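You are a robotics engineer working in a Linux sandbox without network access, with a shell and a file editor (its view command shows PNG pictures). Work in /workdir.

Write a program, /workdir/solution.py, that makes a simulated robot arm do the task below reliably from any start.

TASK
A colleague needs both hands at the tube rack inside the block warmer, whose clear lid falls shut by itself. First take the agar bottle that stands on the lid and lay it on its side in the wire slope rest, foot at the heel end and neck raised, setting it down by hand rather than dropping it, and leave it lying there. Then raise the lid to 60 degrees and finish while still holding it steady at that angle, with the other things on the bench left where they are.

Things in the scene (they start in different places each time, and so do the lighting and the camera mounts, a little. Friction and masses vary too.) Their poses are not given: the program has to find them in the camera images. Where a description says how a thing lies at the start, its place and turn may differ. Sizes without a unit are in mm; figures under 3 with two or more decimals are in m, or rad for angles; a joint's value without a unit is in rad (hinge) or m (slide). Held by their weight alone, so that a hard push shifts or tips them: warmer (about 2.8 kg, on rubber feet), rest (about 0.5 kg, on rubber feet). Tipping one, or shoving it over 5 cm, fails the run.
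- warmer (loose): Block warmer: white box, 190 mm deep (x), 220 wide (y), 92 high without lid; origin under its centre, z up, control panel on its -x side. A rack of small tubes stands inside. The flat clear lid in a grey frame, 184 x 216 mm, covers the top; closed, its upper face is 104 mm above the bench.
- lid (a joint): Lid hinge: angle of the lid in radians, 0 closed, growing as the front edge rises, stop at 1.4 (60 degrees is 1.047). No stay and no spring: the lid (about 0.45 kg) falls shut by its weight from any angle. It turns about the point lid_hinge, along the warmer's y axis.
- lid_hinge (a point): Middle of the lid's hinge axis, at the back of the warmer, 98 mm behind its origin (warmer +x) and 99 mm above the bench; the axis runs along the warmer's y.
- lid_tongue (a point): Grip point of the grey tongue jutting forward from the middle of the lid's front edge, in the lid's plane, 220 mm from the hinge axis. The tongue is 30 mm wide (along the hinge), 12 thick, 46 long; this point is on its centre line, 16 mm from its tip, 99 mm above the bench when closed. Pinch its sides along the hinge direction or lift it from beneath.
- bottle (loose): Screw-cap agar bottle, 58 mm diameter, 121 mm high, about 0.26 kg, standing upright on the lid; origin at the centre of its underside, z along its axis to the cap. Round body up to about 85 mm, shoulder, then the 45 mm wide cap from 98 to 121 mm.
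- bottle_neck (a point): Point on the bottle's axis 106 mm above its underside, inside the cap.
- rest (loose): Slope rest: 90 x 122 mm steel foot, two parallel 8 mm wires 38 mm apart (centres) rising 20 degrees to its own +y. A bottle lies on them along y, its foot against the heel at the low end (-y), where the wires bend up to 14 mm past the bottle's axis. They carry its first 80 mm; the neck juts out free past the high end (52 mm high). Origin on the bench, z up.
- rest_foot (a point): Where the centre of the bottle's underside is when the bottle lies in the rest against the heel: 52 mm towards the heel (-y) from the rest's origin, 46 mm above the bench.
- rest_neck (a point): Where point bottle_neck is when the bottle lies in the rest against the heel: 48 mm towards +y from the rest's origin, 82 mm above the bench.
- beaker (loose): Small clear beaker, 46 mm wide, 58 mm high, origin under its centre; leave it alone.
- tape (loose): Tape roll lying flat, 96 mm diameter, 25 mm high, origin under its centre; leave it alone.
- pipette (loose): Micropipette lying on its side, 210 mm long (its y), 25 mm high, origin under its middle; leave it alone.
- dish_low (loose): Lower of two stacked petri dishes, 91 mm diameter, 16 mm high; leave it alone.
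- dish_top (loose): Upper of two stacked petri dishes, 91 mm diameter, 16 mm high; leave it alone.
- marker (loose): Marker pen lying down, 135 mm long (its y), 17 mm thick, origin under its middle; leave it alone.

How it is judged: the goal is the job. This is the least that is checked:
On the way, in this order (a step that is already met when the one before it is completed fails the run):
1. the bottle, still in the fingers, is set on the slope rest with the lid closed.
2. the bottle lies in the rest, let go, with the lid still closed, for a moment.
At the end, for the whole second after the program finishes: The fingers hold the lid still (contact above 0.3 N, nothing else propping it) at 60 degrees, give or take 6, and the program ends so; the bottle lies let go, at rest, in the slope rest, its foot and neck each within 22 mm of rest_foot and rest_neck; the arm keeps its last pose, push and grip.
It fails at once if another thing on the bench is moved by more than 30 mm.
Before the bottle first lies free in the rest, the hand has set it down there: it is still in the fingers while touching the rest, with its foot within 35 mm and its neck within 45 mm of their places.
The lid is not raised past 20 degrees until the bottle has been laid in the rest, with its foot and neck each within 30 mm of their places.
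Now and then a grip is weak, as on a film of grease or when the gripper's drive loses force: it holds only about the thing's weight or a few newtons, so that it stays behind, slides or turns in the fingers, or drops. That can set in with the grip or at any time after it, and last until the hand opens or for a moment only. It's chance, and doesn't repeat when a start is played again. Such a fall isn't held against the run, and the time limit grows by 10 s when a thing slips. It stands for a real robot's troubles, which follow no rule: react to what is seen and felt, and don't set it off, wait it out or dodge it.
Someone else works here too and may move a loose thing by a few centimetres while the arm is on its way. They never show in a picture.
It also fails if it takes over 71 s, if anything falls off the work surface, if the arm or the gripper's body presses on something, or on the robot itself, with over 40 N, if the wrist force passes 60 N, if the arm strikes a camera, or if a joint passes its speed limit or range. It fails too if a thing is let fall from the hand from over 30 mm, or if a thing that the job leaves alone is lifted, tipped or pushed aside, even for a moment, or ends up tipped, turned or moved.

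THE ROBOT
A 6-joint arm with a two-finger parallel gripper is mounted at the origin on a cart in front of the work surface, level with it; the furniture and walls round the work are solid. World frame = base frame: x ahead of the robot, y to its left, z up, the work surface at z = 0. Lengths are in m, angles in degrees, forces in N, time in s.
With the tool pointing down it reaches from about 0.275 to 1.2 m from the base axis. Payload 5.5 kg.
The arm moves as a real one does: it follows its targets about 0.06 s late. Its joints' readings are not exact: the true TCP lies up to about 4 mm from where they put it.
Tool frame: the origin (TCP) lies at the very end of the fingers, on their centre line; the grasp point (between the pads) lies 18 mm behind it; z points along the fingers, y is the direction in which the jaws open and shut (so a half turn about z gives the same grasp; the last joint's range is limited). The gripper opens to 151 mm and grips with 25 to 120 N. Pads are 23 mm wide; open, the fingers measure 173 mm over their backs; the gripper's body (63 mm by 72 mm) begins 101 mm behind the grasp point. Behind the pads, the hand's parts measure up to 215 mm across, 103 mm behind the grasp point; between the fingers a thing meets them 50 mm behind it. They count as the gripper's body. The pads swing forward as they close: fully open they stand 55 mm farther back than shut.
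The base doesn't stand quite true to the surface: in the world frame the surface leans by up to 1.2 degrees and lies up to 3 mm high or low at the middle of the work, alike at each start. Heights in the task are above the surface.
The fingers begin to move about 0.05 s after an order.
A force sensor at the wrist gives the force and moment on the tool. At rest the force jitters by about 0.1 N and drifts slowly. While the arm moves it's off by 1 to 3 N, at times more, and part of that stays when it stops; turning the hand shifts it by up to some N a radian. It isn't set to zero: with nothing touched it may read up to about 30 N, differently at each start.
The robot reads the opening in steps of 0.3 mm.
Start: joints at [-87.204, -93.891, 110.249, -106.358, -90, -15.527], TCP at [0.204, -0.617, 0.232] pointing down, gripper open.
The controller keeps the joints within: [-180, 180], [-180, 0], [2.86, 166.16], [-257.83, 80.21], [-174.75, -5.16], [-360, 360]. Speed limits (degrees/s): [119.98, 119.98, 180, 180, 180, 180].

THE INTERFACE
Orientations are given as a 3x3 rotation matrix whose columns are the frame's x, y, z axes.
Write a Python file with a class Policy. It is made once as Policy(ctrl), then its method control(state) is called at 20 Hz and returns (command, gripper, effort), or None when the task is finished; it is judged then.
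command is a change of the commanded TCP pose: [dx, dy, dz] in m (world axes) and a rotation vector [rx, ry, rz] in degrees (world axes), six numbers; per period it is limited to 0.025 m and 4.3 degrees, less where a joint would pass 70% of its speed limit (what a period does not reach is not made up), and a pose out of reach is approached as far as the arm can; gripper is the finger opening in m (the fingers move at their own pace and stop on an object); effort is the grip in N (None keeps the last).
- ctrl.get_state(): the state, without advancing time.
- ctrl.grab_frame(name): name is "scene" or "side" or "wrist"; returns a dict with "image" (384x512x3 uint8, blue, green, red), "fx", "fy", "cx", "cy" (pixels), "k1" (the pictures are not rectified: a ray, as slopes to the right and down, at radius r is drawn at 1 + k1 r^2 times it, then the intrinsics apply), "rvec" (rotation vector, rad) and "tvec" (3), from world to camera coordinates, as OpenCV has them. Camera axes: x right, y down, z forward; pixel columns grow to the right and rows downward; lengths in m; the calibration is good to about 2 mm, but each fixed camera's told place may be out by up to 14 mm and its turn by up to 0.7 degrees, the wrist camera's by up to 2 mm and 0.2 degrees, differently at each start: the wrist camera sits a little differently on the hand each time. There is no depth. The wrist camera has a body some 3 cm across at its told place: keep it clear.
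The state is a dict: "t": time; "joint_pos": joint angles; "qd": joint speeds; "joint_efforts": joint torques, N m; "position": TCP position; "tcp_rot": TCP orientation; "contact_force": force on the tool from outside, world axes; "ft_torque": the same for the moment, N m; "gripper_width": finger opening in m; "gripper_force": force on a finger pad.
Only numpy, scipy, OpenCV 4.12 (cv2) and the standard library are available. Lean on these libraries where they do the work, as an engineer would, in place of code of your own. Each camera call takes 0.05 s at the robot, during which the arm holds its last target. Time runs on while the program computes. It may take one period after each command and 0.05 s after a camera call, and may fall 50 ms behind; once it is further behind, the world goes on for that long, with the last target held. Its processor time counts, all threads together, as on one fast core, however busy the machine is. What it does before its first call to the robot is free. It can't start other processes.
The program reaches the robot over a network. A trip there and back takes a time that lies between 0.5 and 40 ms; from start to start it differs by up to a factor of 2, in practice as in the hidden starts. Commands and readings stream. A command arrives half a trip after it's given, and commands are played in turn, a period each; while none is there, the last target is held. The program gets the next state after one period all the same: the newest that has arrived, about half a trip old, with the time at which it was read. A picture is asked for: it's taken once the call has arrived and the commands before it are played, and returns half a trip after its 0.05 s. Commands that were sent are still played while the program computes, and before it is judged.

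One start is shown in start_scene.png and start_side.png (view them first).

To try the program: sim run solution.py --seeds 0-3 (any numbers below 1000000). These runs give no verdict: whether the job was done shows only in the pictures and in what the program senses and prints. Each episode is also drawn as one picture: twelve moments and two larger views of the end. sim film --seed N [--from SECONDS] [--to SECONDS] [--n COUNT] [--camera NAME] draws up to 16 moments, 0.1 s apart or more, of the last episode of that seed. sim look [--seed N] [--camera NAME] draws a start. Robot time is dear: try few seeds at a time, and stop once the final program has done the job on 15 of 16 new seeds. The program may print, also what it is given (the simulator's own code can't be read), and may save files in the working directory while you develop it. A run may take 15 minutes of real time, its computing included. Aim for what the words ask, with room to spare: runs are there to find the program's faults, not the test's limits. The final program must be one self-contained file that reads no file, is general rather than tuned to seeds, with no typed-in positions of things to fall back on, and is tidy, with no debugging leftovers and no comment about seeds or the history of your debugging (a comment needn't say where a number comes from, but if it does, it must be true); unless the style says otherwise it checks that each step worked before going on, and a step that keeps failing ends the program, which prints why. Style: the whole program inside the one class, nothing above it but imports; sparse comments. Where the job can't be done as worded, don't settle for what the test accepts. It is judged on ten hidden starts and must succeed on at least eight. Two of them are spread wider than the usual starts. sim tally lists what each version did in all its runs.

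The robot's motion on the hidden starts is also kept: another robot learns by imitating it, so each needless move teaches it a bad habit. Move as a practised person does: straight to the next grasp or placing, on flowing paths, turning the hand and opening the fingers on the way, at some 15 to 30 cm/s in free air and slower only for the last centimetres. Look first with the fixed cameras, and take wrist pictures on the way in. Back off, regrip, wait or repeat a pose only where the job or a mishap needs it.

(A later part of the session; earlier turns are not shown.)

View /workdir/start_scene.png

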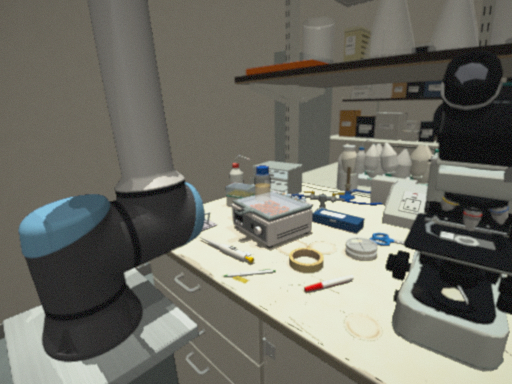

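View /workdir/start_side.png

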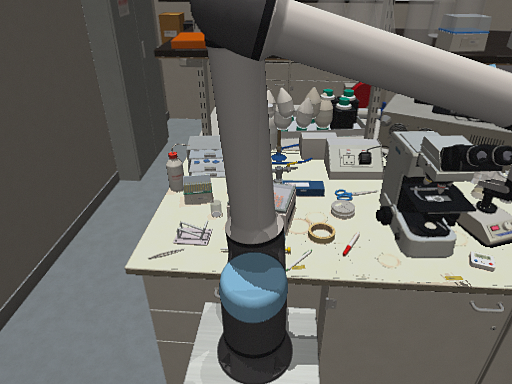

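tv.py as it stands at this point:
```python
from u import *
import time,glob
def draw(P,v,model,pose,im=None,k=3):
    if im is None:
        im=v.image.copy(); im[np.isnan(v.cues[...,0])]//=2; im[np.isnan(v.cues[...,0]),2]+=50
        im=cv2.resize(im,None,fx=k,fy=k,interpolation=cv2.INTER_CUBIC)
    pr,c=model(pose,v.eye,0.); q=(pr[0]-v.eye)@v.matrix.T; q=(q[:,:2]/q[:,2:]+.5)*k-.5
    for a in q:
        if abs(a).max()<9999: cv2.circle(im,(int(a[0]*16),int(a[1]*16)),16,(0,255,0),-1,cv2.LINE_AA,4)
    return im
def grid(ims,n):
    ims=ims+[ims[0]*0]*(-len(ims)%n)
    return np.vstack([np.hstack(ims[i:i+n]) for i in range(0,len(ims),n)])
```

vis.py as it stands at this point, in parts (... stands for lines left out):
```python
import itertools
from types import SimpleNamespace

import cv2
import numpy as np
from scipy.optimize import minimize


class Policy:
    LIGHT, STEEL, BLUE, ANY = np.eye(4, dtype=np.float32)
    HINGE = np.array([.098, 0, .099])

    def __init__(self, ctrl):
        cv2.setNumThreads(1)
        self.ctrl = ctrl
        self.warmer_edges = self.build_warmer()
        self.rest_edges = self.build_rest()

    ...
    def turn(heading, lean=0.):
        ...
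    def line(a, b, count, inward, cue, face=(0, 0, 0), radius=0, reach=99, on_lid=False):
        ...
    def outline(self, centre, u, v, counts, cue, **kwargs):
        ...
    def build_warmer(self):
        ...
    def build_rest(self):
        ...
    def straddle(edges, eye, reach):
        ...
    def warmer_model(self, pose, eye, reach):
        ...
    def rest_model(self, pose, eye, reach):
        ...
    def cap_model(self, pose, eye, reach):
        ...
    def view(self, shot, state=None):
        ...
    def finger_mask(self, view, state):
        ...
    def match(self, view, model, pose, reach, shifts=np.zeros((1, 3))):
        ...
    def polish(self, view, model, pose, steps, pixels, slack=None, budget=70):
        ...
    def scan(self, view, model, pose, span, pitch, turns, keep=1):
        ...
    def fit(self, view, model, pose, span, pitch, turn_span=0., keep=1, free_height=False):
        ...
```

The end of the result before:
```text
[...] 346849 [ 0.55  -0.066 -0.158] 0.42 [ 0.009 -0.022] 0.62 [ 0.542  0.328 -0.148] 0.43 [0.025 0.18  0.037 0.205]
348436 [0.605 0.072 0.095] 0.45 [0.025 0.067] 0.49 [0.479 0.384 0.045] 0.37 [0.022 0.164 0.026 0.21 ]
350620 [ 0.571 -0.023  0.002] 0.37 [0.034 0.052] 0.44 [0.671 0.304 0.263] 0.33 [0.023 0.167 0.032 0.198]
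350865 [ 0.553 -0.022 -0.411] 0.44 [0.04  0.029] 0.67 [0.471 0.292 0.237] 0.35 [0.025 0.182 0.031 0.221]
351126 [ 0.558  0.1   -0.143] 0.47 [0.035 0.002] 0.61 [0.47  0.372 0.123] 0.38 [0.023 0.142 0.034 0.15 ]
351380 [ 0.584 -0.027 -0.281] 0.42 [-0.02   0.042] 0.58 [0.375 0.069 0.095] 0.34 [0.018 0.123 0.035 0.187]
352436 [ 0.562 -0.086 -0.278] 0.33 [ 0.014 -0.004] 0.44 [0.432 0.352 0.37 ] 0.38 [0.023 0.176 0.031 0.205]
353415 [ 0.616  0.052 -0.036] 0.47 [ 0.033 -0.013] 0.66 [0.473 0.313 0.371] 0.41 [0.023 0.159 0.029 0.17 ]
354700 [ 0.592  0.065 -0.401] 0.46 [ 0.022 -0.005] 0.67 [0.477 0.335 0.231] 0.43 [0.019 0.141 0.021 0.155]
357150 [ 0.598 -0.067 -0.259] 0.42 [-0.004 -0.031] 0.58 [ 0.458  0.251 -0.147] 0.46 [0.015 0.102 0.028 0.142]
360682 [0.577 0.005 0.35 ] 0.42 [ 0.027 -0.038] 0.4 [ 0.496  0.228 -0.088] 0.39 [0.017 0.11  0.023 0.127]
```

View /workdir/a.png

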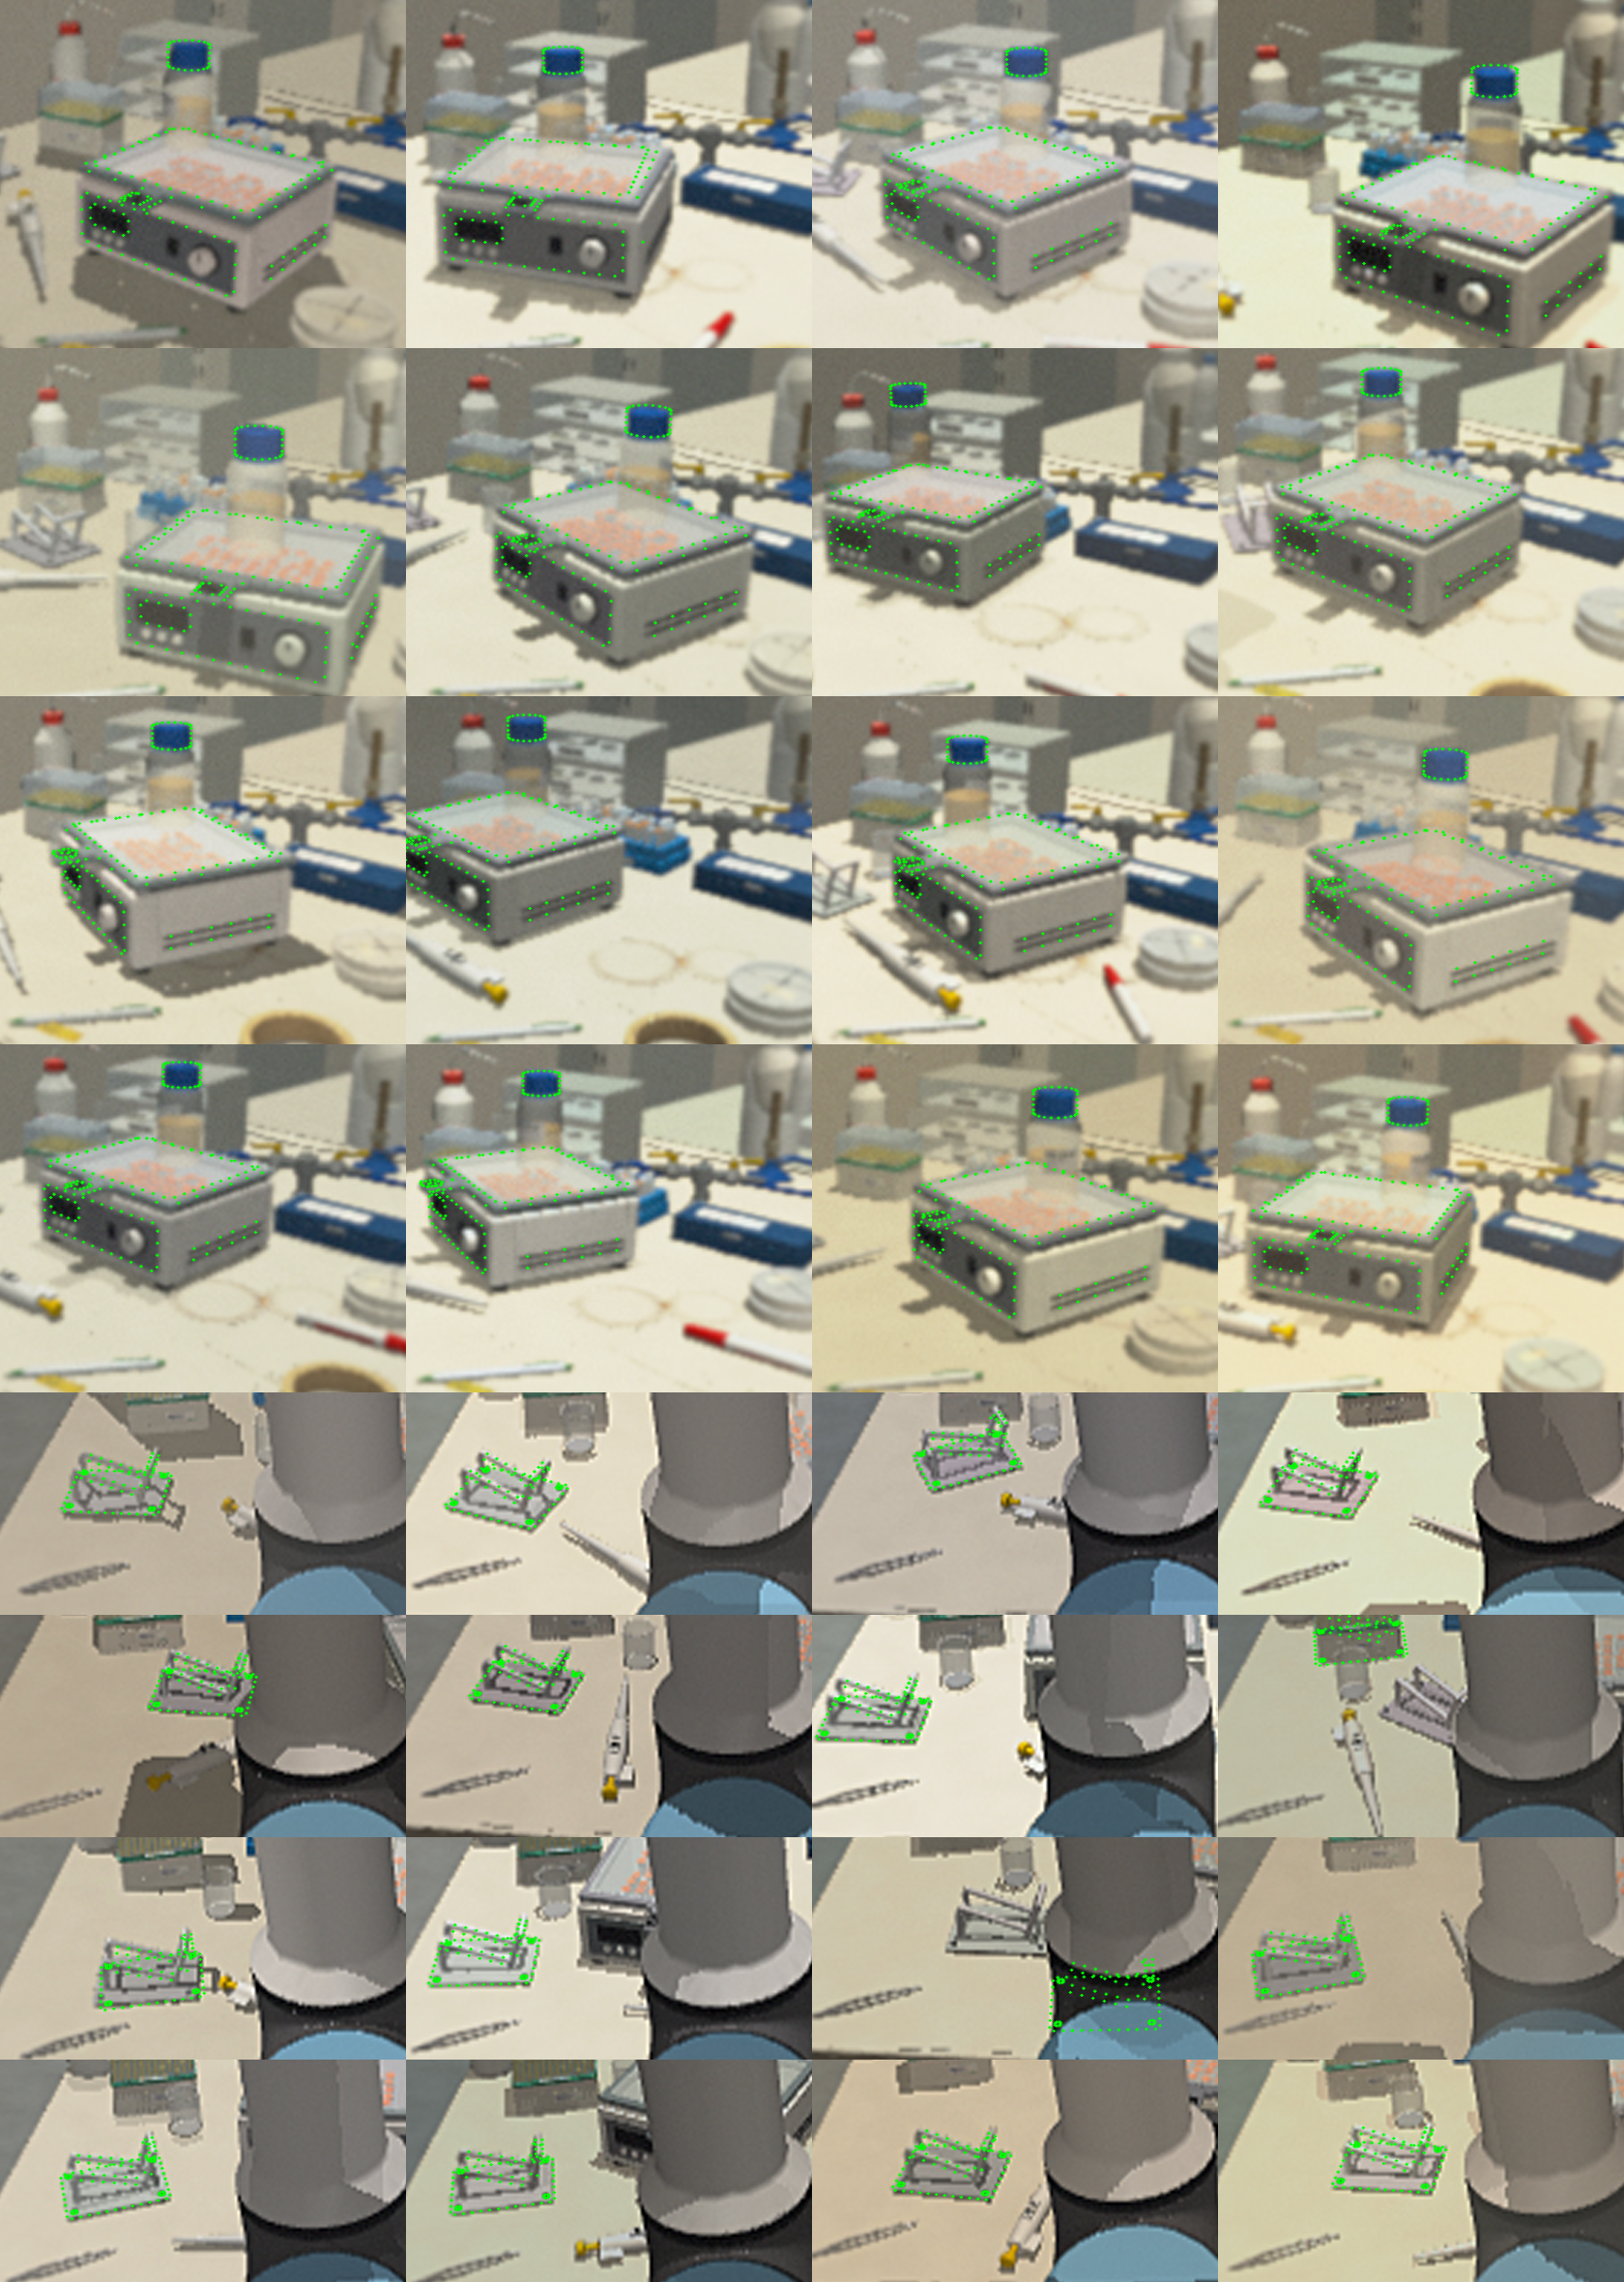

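```bash
cd /workdir; cat > mot.py <<'E'

    PERIOD, CRUISE, ACCEL, CREEP = .05, .28, .7, .02
    METRIC = np.array([1, 1, 1, .21, .24])
    GRIP_HEIGHT, CAP_HEIGHT = .052, .1095
    SLOPE = np.radians(70)

    def control(self, state):
        self.state = state
        self.forces.append(np.array(state['contact_force']))
        if self.steps is None:
            self.pose = self.sent = self.measured_pose(np.pi / 2)
            self.steps = self.job()
        if next(self.steps, 'done') == 'done':
            return None
        (p0, r0), (p1, r1) = self.tool(self.sent), self.tool(self.pose)
        self.sent = self.pose.copy()
        return np.r_[p1 - p0, Rotation.from_matrix(r1 @ r0.T).as_rotvec(degrees=True)], self.opening, self.effort

    def tool(self, pose):
        rot = self.turn(pose[3], np.pi - pose[4])
        return pose[:3] + .018 * rot[:, 2], rot

    def measured_pose(self, near):
        rot = np.array(self.state['tcp_rot'])
        heading = near + self.wrap(np.arctan2(-rot[0, 1], rot[1, 1]) - near)
        return np.r_[self.state['position'] - .018 * rot[:, 2], heading, np.arctan2(-rot[2, 0], -rot[2, 2])]

    @staticmethod
    def wrap(angle):
        return (angle + np.pi) % (2 * np.pi) - np.pi

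    def behind(self, pose, distance):
        return pose - np.r_[distance * self.tool(pose)[1][:, 2], 0, 0]

    def look(self, name):
        shot = self.ctrl.grab_frame(name)
        return self.view(shot, self.state if name == 'wrist' else None)

    def plan(self, knots, creep):
        degree = min(2, len(knots) - 1)
        spline = BSpline(np.r_[[0] * degree, np.linspace(0, 1, len(knots) - degree + 1), [1] * degree], knots, degree)
        path = spline(np.linspace(0, 1, 300))
        moves = np.diff(path, axis=0) * self.METRIC
        lengths = np.linalg.norm(moves, axis=1) + 1e-9
        left = np.r_[np.cumsum(lengths[::-1])[::-1], 0]
        bend = np.linalg.norm(np.diff(moves / lengths[:, None], axis=0), axis=1) / lengths[1:]
        limit = np.r_[self.CRUISE, np.minimum(self.CRUISE, np.sqrt(1.5 * self.ACCEL / (bend + 1e-6))), self.CREEP]
        limit[left < creep] = self.CREEP
        braking = .7 * self.ACCEL
        limit = np.sqrt(np.minimum.accumulate((limit ** 2 - 2 * braking * left)[::-1])[::-1] + 2 * braking * left)
        return path, left, limit

    def travel(self, route, looks=(), creep=0., until=None):
        start, looks, index = self.pose.copy(), list(looks), np.arange(300)
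        path, left, limit = self.plan(np.array([start, *route()]), creep)
        at, speed, drift, drift_rate, thinking = 0., 0., np.zeros(5), np.zeros(5), None
        point = lambda: np.array([np.interp(at, index, column) for column in path.T])
        while at < index[-1] or np.linalg.norm(drift * self.METRIC) > .0005:
            if thinking is None and looks and np.interp(at, index, left) <= looks[0][0]:
                thinking = looks.pop(0)[1]()
            if thinking is not None:
                if next(thinking, 'done') == 'done':
                    thinking = None
                path, left, limit = self.plan(np.array([start, *route()]), creep)
                drift = self.pose - point()
            to_go = np.interp(at, index, left)
            ahead = np.interp(speed * self.PERIOD / 2 - to_go, -left, limit)
            settle = np.clip(1.3 - 2.5 * np.linalg.norm(drift * self.METRIC) / (to_go + .004), 0, 1)
            speed = min(speed + self.ACCEL * self.PERIOD, ahead, max(self.CRUISE * settle, .6 * speed))
            at = np.interp(speed * self.PERIOD - to_go, -left, index)
            drift_rate = .45 * drift_rate - .13 * drift
            drift_rate /= max(1, np.linalg.norm(drift_rate * self.METRIC) / .005)
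            drift = drift + drift_rate
            self.pose = point() + drift
            yield
            if until and until(to_go):
                return True
        return False

    def push(self):
        return self.forces[-1] - np.median(self.forces[-12:-1], axis=0)

    def hold(self, periods):
        for _ in range(periods):
            yield

    def squeeze(self, effort):
        self.opening, self.effort = 0., effort
        last = np.inf
        for count in range(25):
            yield
            width = self.state['gripper_width']
            if count > 2 and last - width < .001:
                break
            last = width
        return width

    def job(self):
        scene, side = self.look('scene'), self.look('side')
        self.warmer, s1 = self.fit(scene, self.warmer_model, np.array([.6, 0, 0, 0, 0]), (.16, .26), .014, .7, keep=3)
        self.cap, s2 = self.fit(scene, self.cap_model, np.r_[self.warmer[:2], .2135, 0, 0], .12, .008)
        self.rest, s3 = self.fit(side, self.rest_model, np.array([.52, .25, 0, 0, 0]), (.16, .2), .012, .8, keep=5)
        print(self.warmer, s1, self.cap, s2, self.rest, s3)
        heading = np.arcsin(np.clip((self.cap[1] + .27) / .31, .42, .85))
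        tilt = np.radians(55)
        start = self.pose.copy()
        grasp = lambda: np.r_[self.cap[:2], self.cap[2] - self.CAP_HEIGHT + self.GRIP_HEIGHT, heading, tilt]

        def route():
            g = grasp()
            mix = lambda k: (1 - k) * start[3:] + k * g[3:]
            return [np.r_[start[:3] + (-.09, .08, .01), mix(.05)], np.r_[start[:3] + (-.03, .33, .05), mix(.45)],
                    self.behind(g, .19), self.behind(g, .07), g]

        def see_all():
            v = self.look('wrist')
            self.warmer, s = self.fit(v, self.warmer_model, self.warmer, .045, .009, .15, free_height=True)
            print('warmer', self.warmer, s)
            yield
            self.cap, s = self.fit(v, self.cap_model, np.r_[self.cap[:2], self.warmer[2] + .2135, 0, 0], .07, .007)
            print('cap', self.cap, s)
            yield
            print('rest', self.fit(v, self.rest_model, self.rest, .045, .009, .15))

        def see_cap():
            v = self.look('wrist')
            self.cap, s = self.fit(v, self.cap_model, self.cap, .05, .005)
            print('cap', self.cap, s)
            return
            yield

        self.opening = .1
        yield from self.travel(route, [(.32, see_all), (.16, see_cap), (.07, see_cap)])
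        width = yield from self.squeeze(50)
        print('width', width, self.state['t'], self.state['gripper_force'])
        self.look('wrist'); self.look('scene'); self.look('side')
        start = self.pose.copy()

        def place():
            p = self.rest[:3] + self.turn(self.rest[3]) @ ((0, -.052, .046) + (self.GRIP_HEIGHT + .005) * np.array([0, .9397, .342]))
            return np.r_[p, self.rest[3] + np.pi / 2, tilt - self.SLOPE]

        def route():
            g = place()
            mix = lambda k: (1 - k) * start[3:] + k * g[3:]
            return [start + (0, 0, .045, 0, 0), np.r_[g[:2], start[2] + .045, mix(.6)], g + (0, 0, .07, 0, 0), g + (0, 0, .03, 0, 0), g - (0, 0, .01, 0, 0)]

        def see_rest():
            v = self.look('wrist')
            r, s = self.fit(v, self.rest_model, self.rest, .04, .008, .15, keep=2, free_height=True)
            print('rest', r, s)
            if s > .3:
                self.rest = r
            return
            yield

        def snap():
            self.look('wrist')
            return
            yield

        hit = yield from self.travel(route, [(.42, snap), (.34, snap), (.27, see_rest), (.2, see_rest), (.13, snap), (.06, snap)], creep=.018,
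                                     until=lambda d: d < .02 and self.push()[2] > 3.5)
        print('hit', hit, self.state['t'], self.measured_pose(self.pose[3]) - place())
        if hit:
            self.pose = self.measured_pose(self.pose[3])
        self.look('wrist')
        self.opening = .08
        yield from self.hold(4)
        start = self.pose.copy()

        def tongue(angle):
            p = self.warmer[:3] + self.turn(self.warmer[3]) @ (self.HINGE + self.turn(0, angle) @ (-.221, 0, 0))
            return np.r_[p, self.warmer[3], np.radians(20) - angle * 2 / 3]

        def route():
            g = tongue(0)
            mix = lambda k: (1 - k) * start[3:] + k * g[3:]
            return [self.behind(start, .05), np.r_[self.behind(start, .08)[:2], .2, mix(.2)], self.behind(g, .11), self.behind(g, .05), g]

        def see_warmer():
            v = self.look('wrist')
            self.warmer, s = self.fit(v, self.warmer_model, self.warmer, .04, .008, .15, free_height=True)
            print('warmer', self.warmer, s)
            self.opening = .065
            return
            yield

        total = self.plan(np.array([start, *route()]), 0)[1][0]
        yield from self.travel(route, [(total - .08, snap), (.17, see_warmer), (.06, see_warmer)])
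        width = yield from self.squeeze(30)
        print('width', width, self.state['t'], self.state['gripper_force'])
        self.look('wrist')
        for u in np.linspace(0, 1, 41)[1:]:
            self.pose = tongue(np.radians(60) * u * u * (3 - 2 * u))
            yield
        yield from self.hold(3)
        self.look('wrist'); self.look('scene')
E
cat > wrap.py <<'E'


import pickle as _pk, time as _tm
_Base = Policy
np.set_printoptions(precision=4, suppress=True, linewidth=160)
class _Ctrl:
    def __init__(s, c, o): s.c, s.o = c, o
    def get_state(s): return s.c.get_state()
    def grab_frame(s, n):
        f = s.c.grab_frame(n); s.o._fr.append(dict(f, name=n, st=s.o.state, k=len(s.o._log), est={k: np.copy(getattr(s.o, k)) for k in ('warmer', 'rest', 'cap') if getattr(s.o, k, None) is not None})); return f
class Policy(_Base):
    def __init__(s, c):
        s._fr, s._log = [], []
        super().__init__(_Ctrl(c, s))
    def _save(s):
        k = '%06d_%d' % (int(abs(s._fr[0]['tvec'][0]) * 1e6), _tm.time() % 1e5); print('saved', k, 'slow', [(round(l['t'], 1), int(l['cpu'] * 1e3)) for l in s._log if l['cpu'] > .06])
        _pk.dump((s._log, s._fr), open('d/r_%s.pkl' % k, 'wb'))
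    def control(s, st):
        t = _tm.process_time()
        try: r = super().control(st)
        except Exception:
            s._save(); raise
        s._log.append(dict(st, pose=s.pose.copy(), cpu=_tm.process_time() - t, opening=s.opening))
        if r is None: s._save()
        return r
E
python3 - <<'E'
v=open('/workdir/vis.py').read()
v=v.replace("from scipy.optimize import minimize","from scipy.interpolate import BSpline\nfrom scipy.optimize import minimize\nfrom scipy.spatial.transform import Rotation")
v=v.replace("        self.ctrl = ctrl\n","        self.ctrl = ctrl\n        self.steps, self.forces, self.opening, self.effort = None, [], .1, None\n")
open('/workdir/vis.py','w').write(v)
E
cat vis.py mot.py wrap.py > dev.py; time sim run dev.py --seeds 0-1
```

```text
seed 0: ran (15.55 s, 0.15 s of it while the program computed)
  peaks (forces smoothed over 0.04 s; joint_speed as a share of its limit): {'wrist_N': 14.29, 'joint_speed': 0.5}
  printed:
    [ 0.6343 -0.0067  0.     -0.028   0.    ] 0.4132768577999539 [0.6311 0.0007 0.2135 0.     0.    ] 0.49105416025434223 [0.4654 0.2245 0.     0.0577 0.    ] 0.3805312088557652
    warmer [ 0.6118 -0.0077  0.0046  0.0177  0.    ] 0.3543953495095797
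    cap [ 0.5898 -0.0162  0.2181  0.      0.    ] 0.4755468802018599
    rest (array([0.4954, 0.2368, 0.    , 0.0371, 0.    ]), np.float64(0.30305096081324984))
    cap [ 0.5873 -0.0168  0.2181  0.      0.    ] 0.5335202217102051
    cap [ 0.5897 -0.0126  0.2181  0.      0.    ] 0.4247025762285505
    width 0.054943 4.7917 51.14428466771869
    rest [0.4931 0.2267 0.0009 0.0413 0.    ] 0.3540539230579067
    rest [0.4929 0.2262 0.0016 0.041  0.    ] 0.33953718317406306
    hit True 8.175 [ 0.     -0.0001 -0.0003 -0.0001 -0.0001]
    warmer [ 0.6115 -0.0095  0.003   0.0223  0.    ] 0.4368950270936194
    warmer [ 0.6108 -0.0094  0.0027  0.0226  0.    ] 0.37752305911000367
    width 0.028952 11.925 29.53058212995529
    saved 348217_17828 slow [(0.0, 547), (2.8, 121), (3.4, 65), (3.8, 69), (4.8, 128), (6.3, 106), (6.6, 100), (10.3, 67), (11.0, 87), (14.1, 65)]
seed 1: ran (15.83 s, 0.08 s of it while the program computed)
  peaks (forces smoothed over 0.04 s; joint_speed as a share of its limit): {'wrist_N': 19.23, 'joint_speed': 0.49}
  printed:
    [ 0.5981 -0.067   0.     -0.2595  0.    ] 0.42289092805650497 [ 0.5945 -0.0976  0.2135  0.      0.    ] 0.5763821601867676 [ 0.4579  0.2515  0.     -0.1497  0.    ] 0.4568402426583426
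    warmer [ 0.5958 -0.059   0.0035 -0.2519  0.    ] 0.33219041078112505
    cap [ 0.5881 -0.0983  0.217   0.      0.    ] 0.28183698654174805
    rest (array([ 0.4671,  0.2768,  0.    , -0.1153,  0.    ]), np.float64(0.30344700790123524))
    cap [ 0.5921 -0.0951  0.217   0.      0.    ] 0.2792200360979353
    cap [ 0.5968 -0.0883  0.217   0.      0.    ] 0.3231908934456961
    width 0.054943 4.525 52.302897442277754
    rest [ 0.4641  0.2661  0.0005 -0.1078  0.    ] 0.3394501460621215
    rest [ 0.4643  0.2651  0.0017 -0.1091  0.    ] 0.26597858153062803
    hit True 8.3083 [ 0.0002 -0.0001 -0.0012  0.     -0.0002]
    warmer [ 0.5923 -0.0628  0.0018 -0.2511  0.    ] 0.4163040351827937
    warmer [ 0.5919 -0.0624  0.0018 -0.2487  0.    ] 0.32789547455827217
    width 0.028952 12.2083 28.781002163887024
    saved 357150_17829 slow [(0.0, 402), (2.5, 105), (3.2, 69), (3.6, 73), (4.5, 89), (6.3, 96), (6.7, 108), (10.7, 60), (11.3, 88)]
seed 0 drawn, picture: /workdir/pics/film_20_0.png
seed 1 drawn, picture: /workdir/pics/film_20_1.png
2 run

real	1m2.723s
user	0m0.063s
sys	0m0.017s
```

View /workdir/pics/film_20_0.png

```bash
cd /workdir; cat > sh.py <<'E'
from tv import *
import sys
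log,fr=pickle.load(open(sorted(glob.glob('d/r_%s*'%sys.argv[1]))[-1],'rb'))
ims=[]
for f in fr:
    if f['name']=='wrist' or len(sys.argv)>3:
        im=cv2.convertScaleAbs(f['image'],alpha=1.25); cv2.putText(im,'%.2f'%f['st']['t'],(5,375),0,.6,(0,255,0),2); ims.append(im)
cv2.imwrite(sys.argv[2],grid(ims,4))
E
python3 sh.py 348217 a.png; python3 sh.py 357150 b.png
```

View /workdir/a.png

View /workdir/b.png

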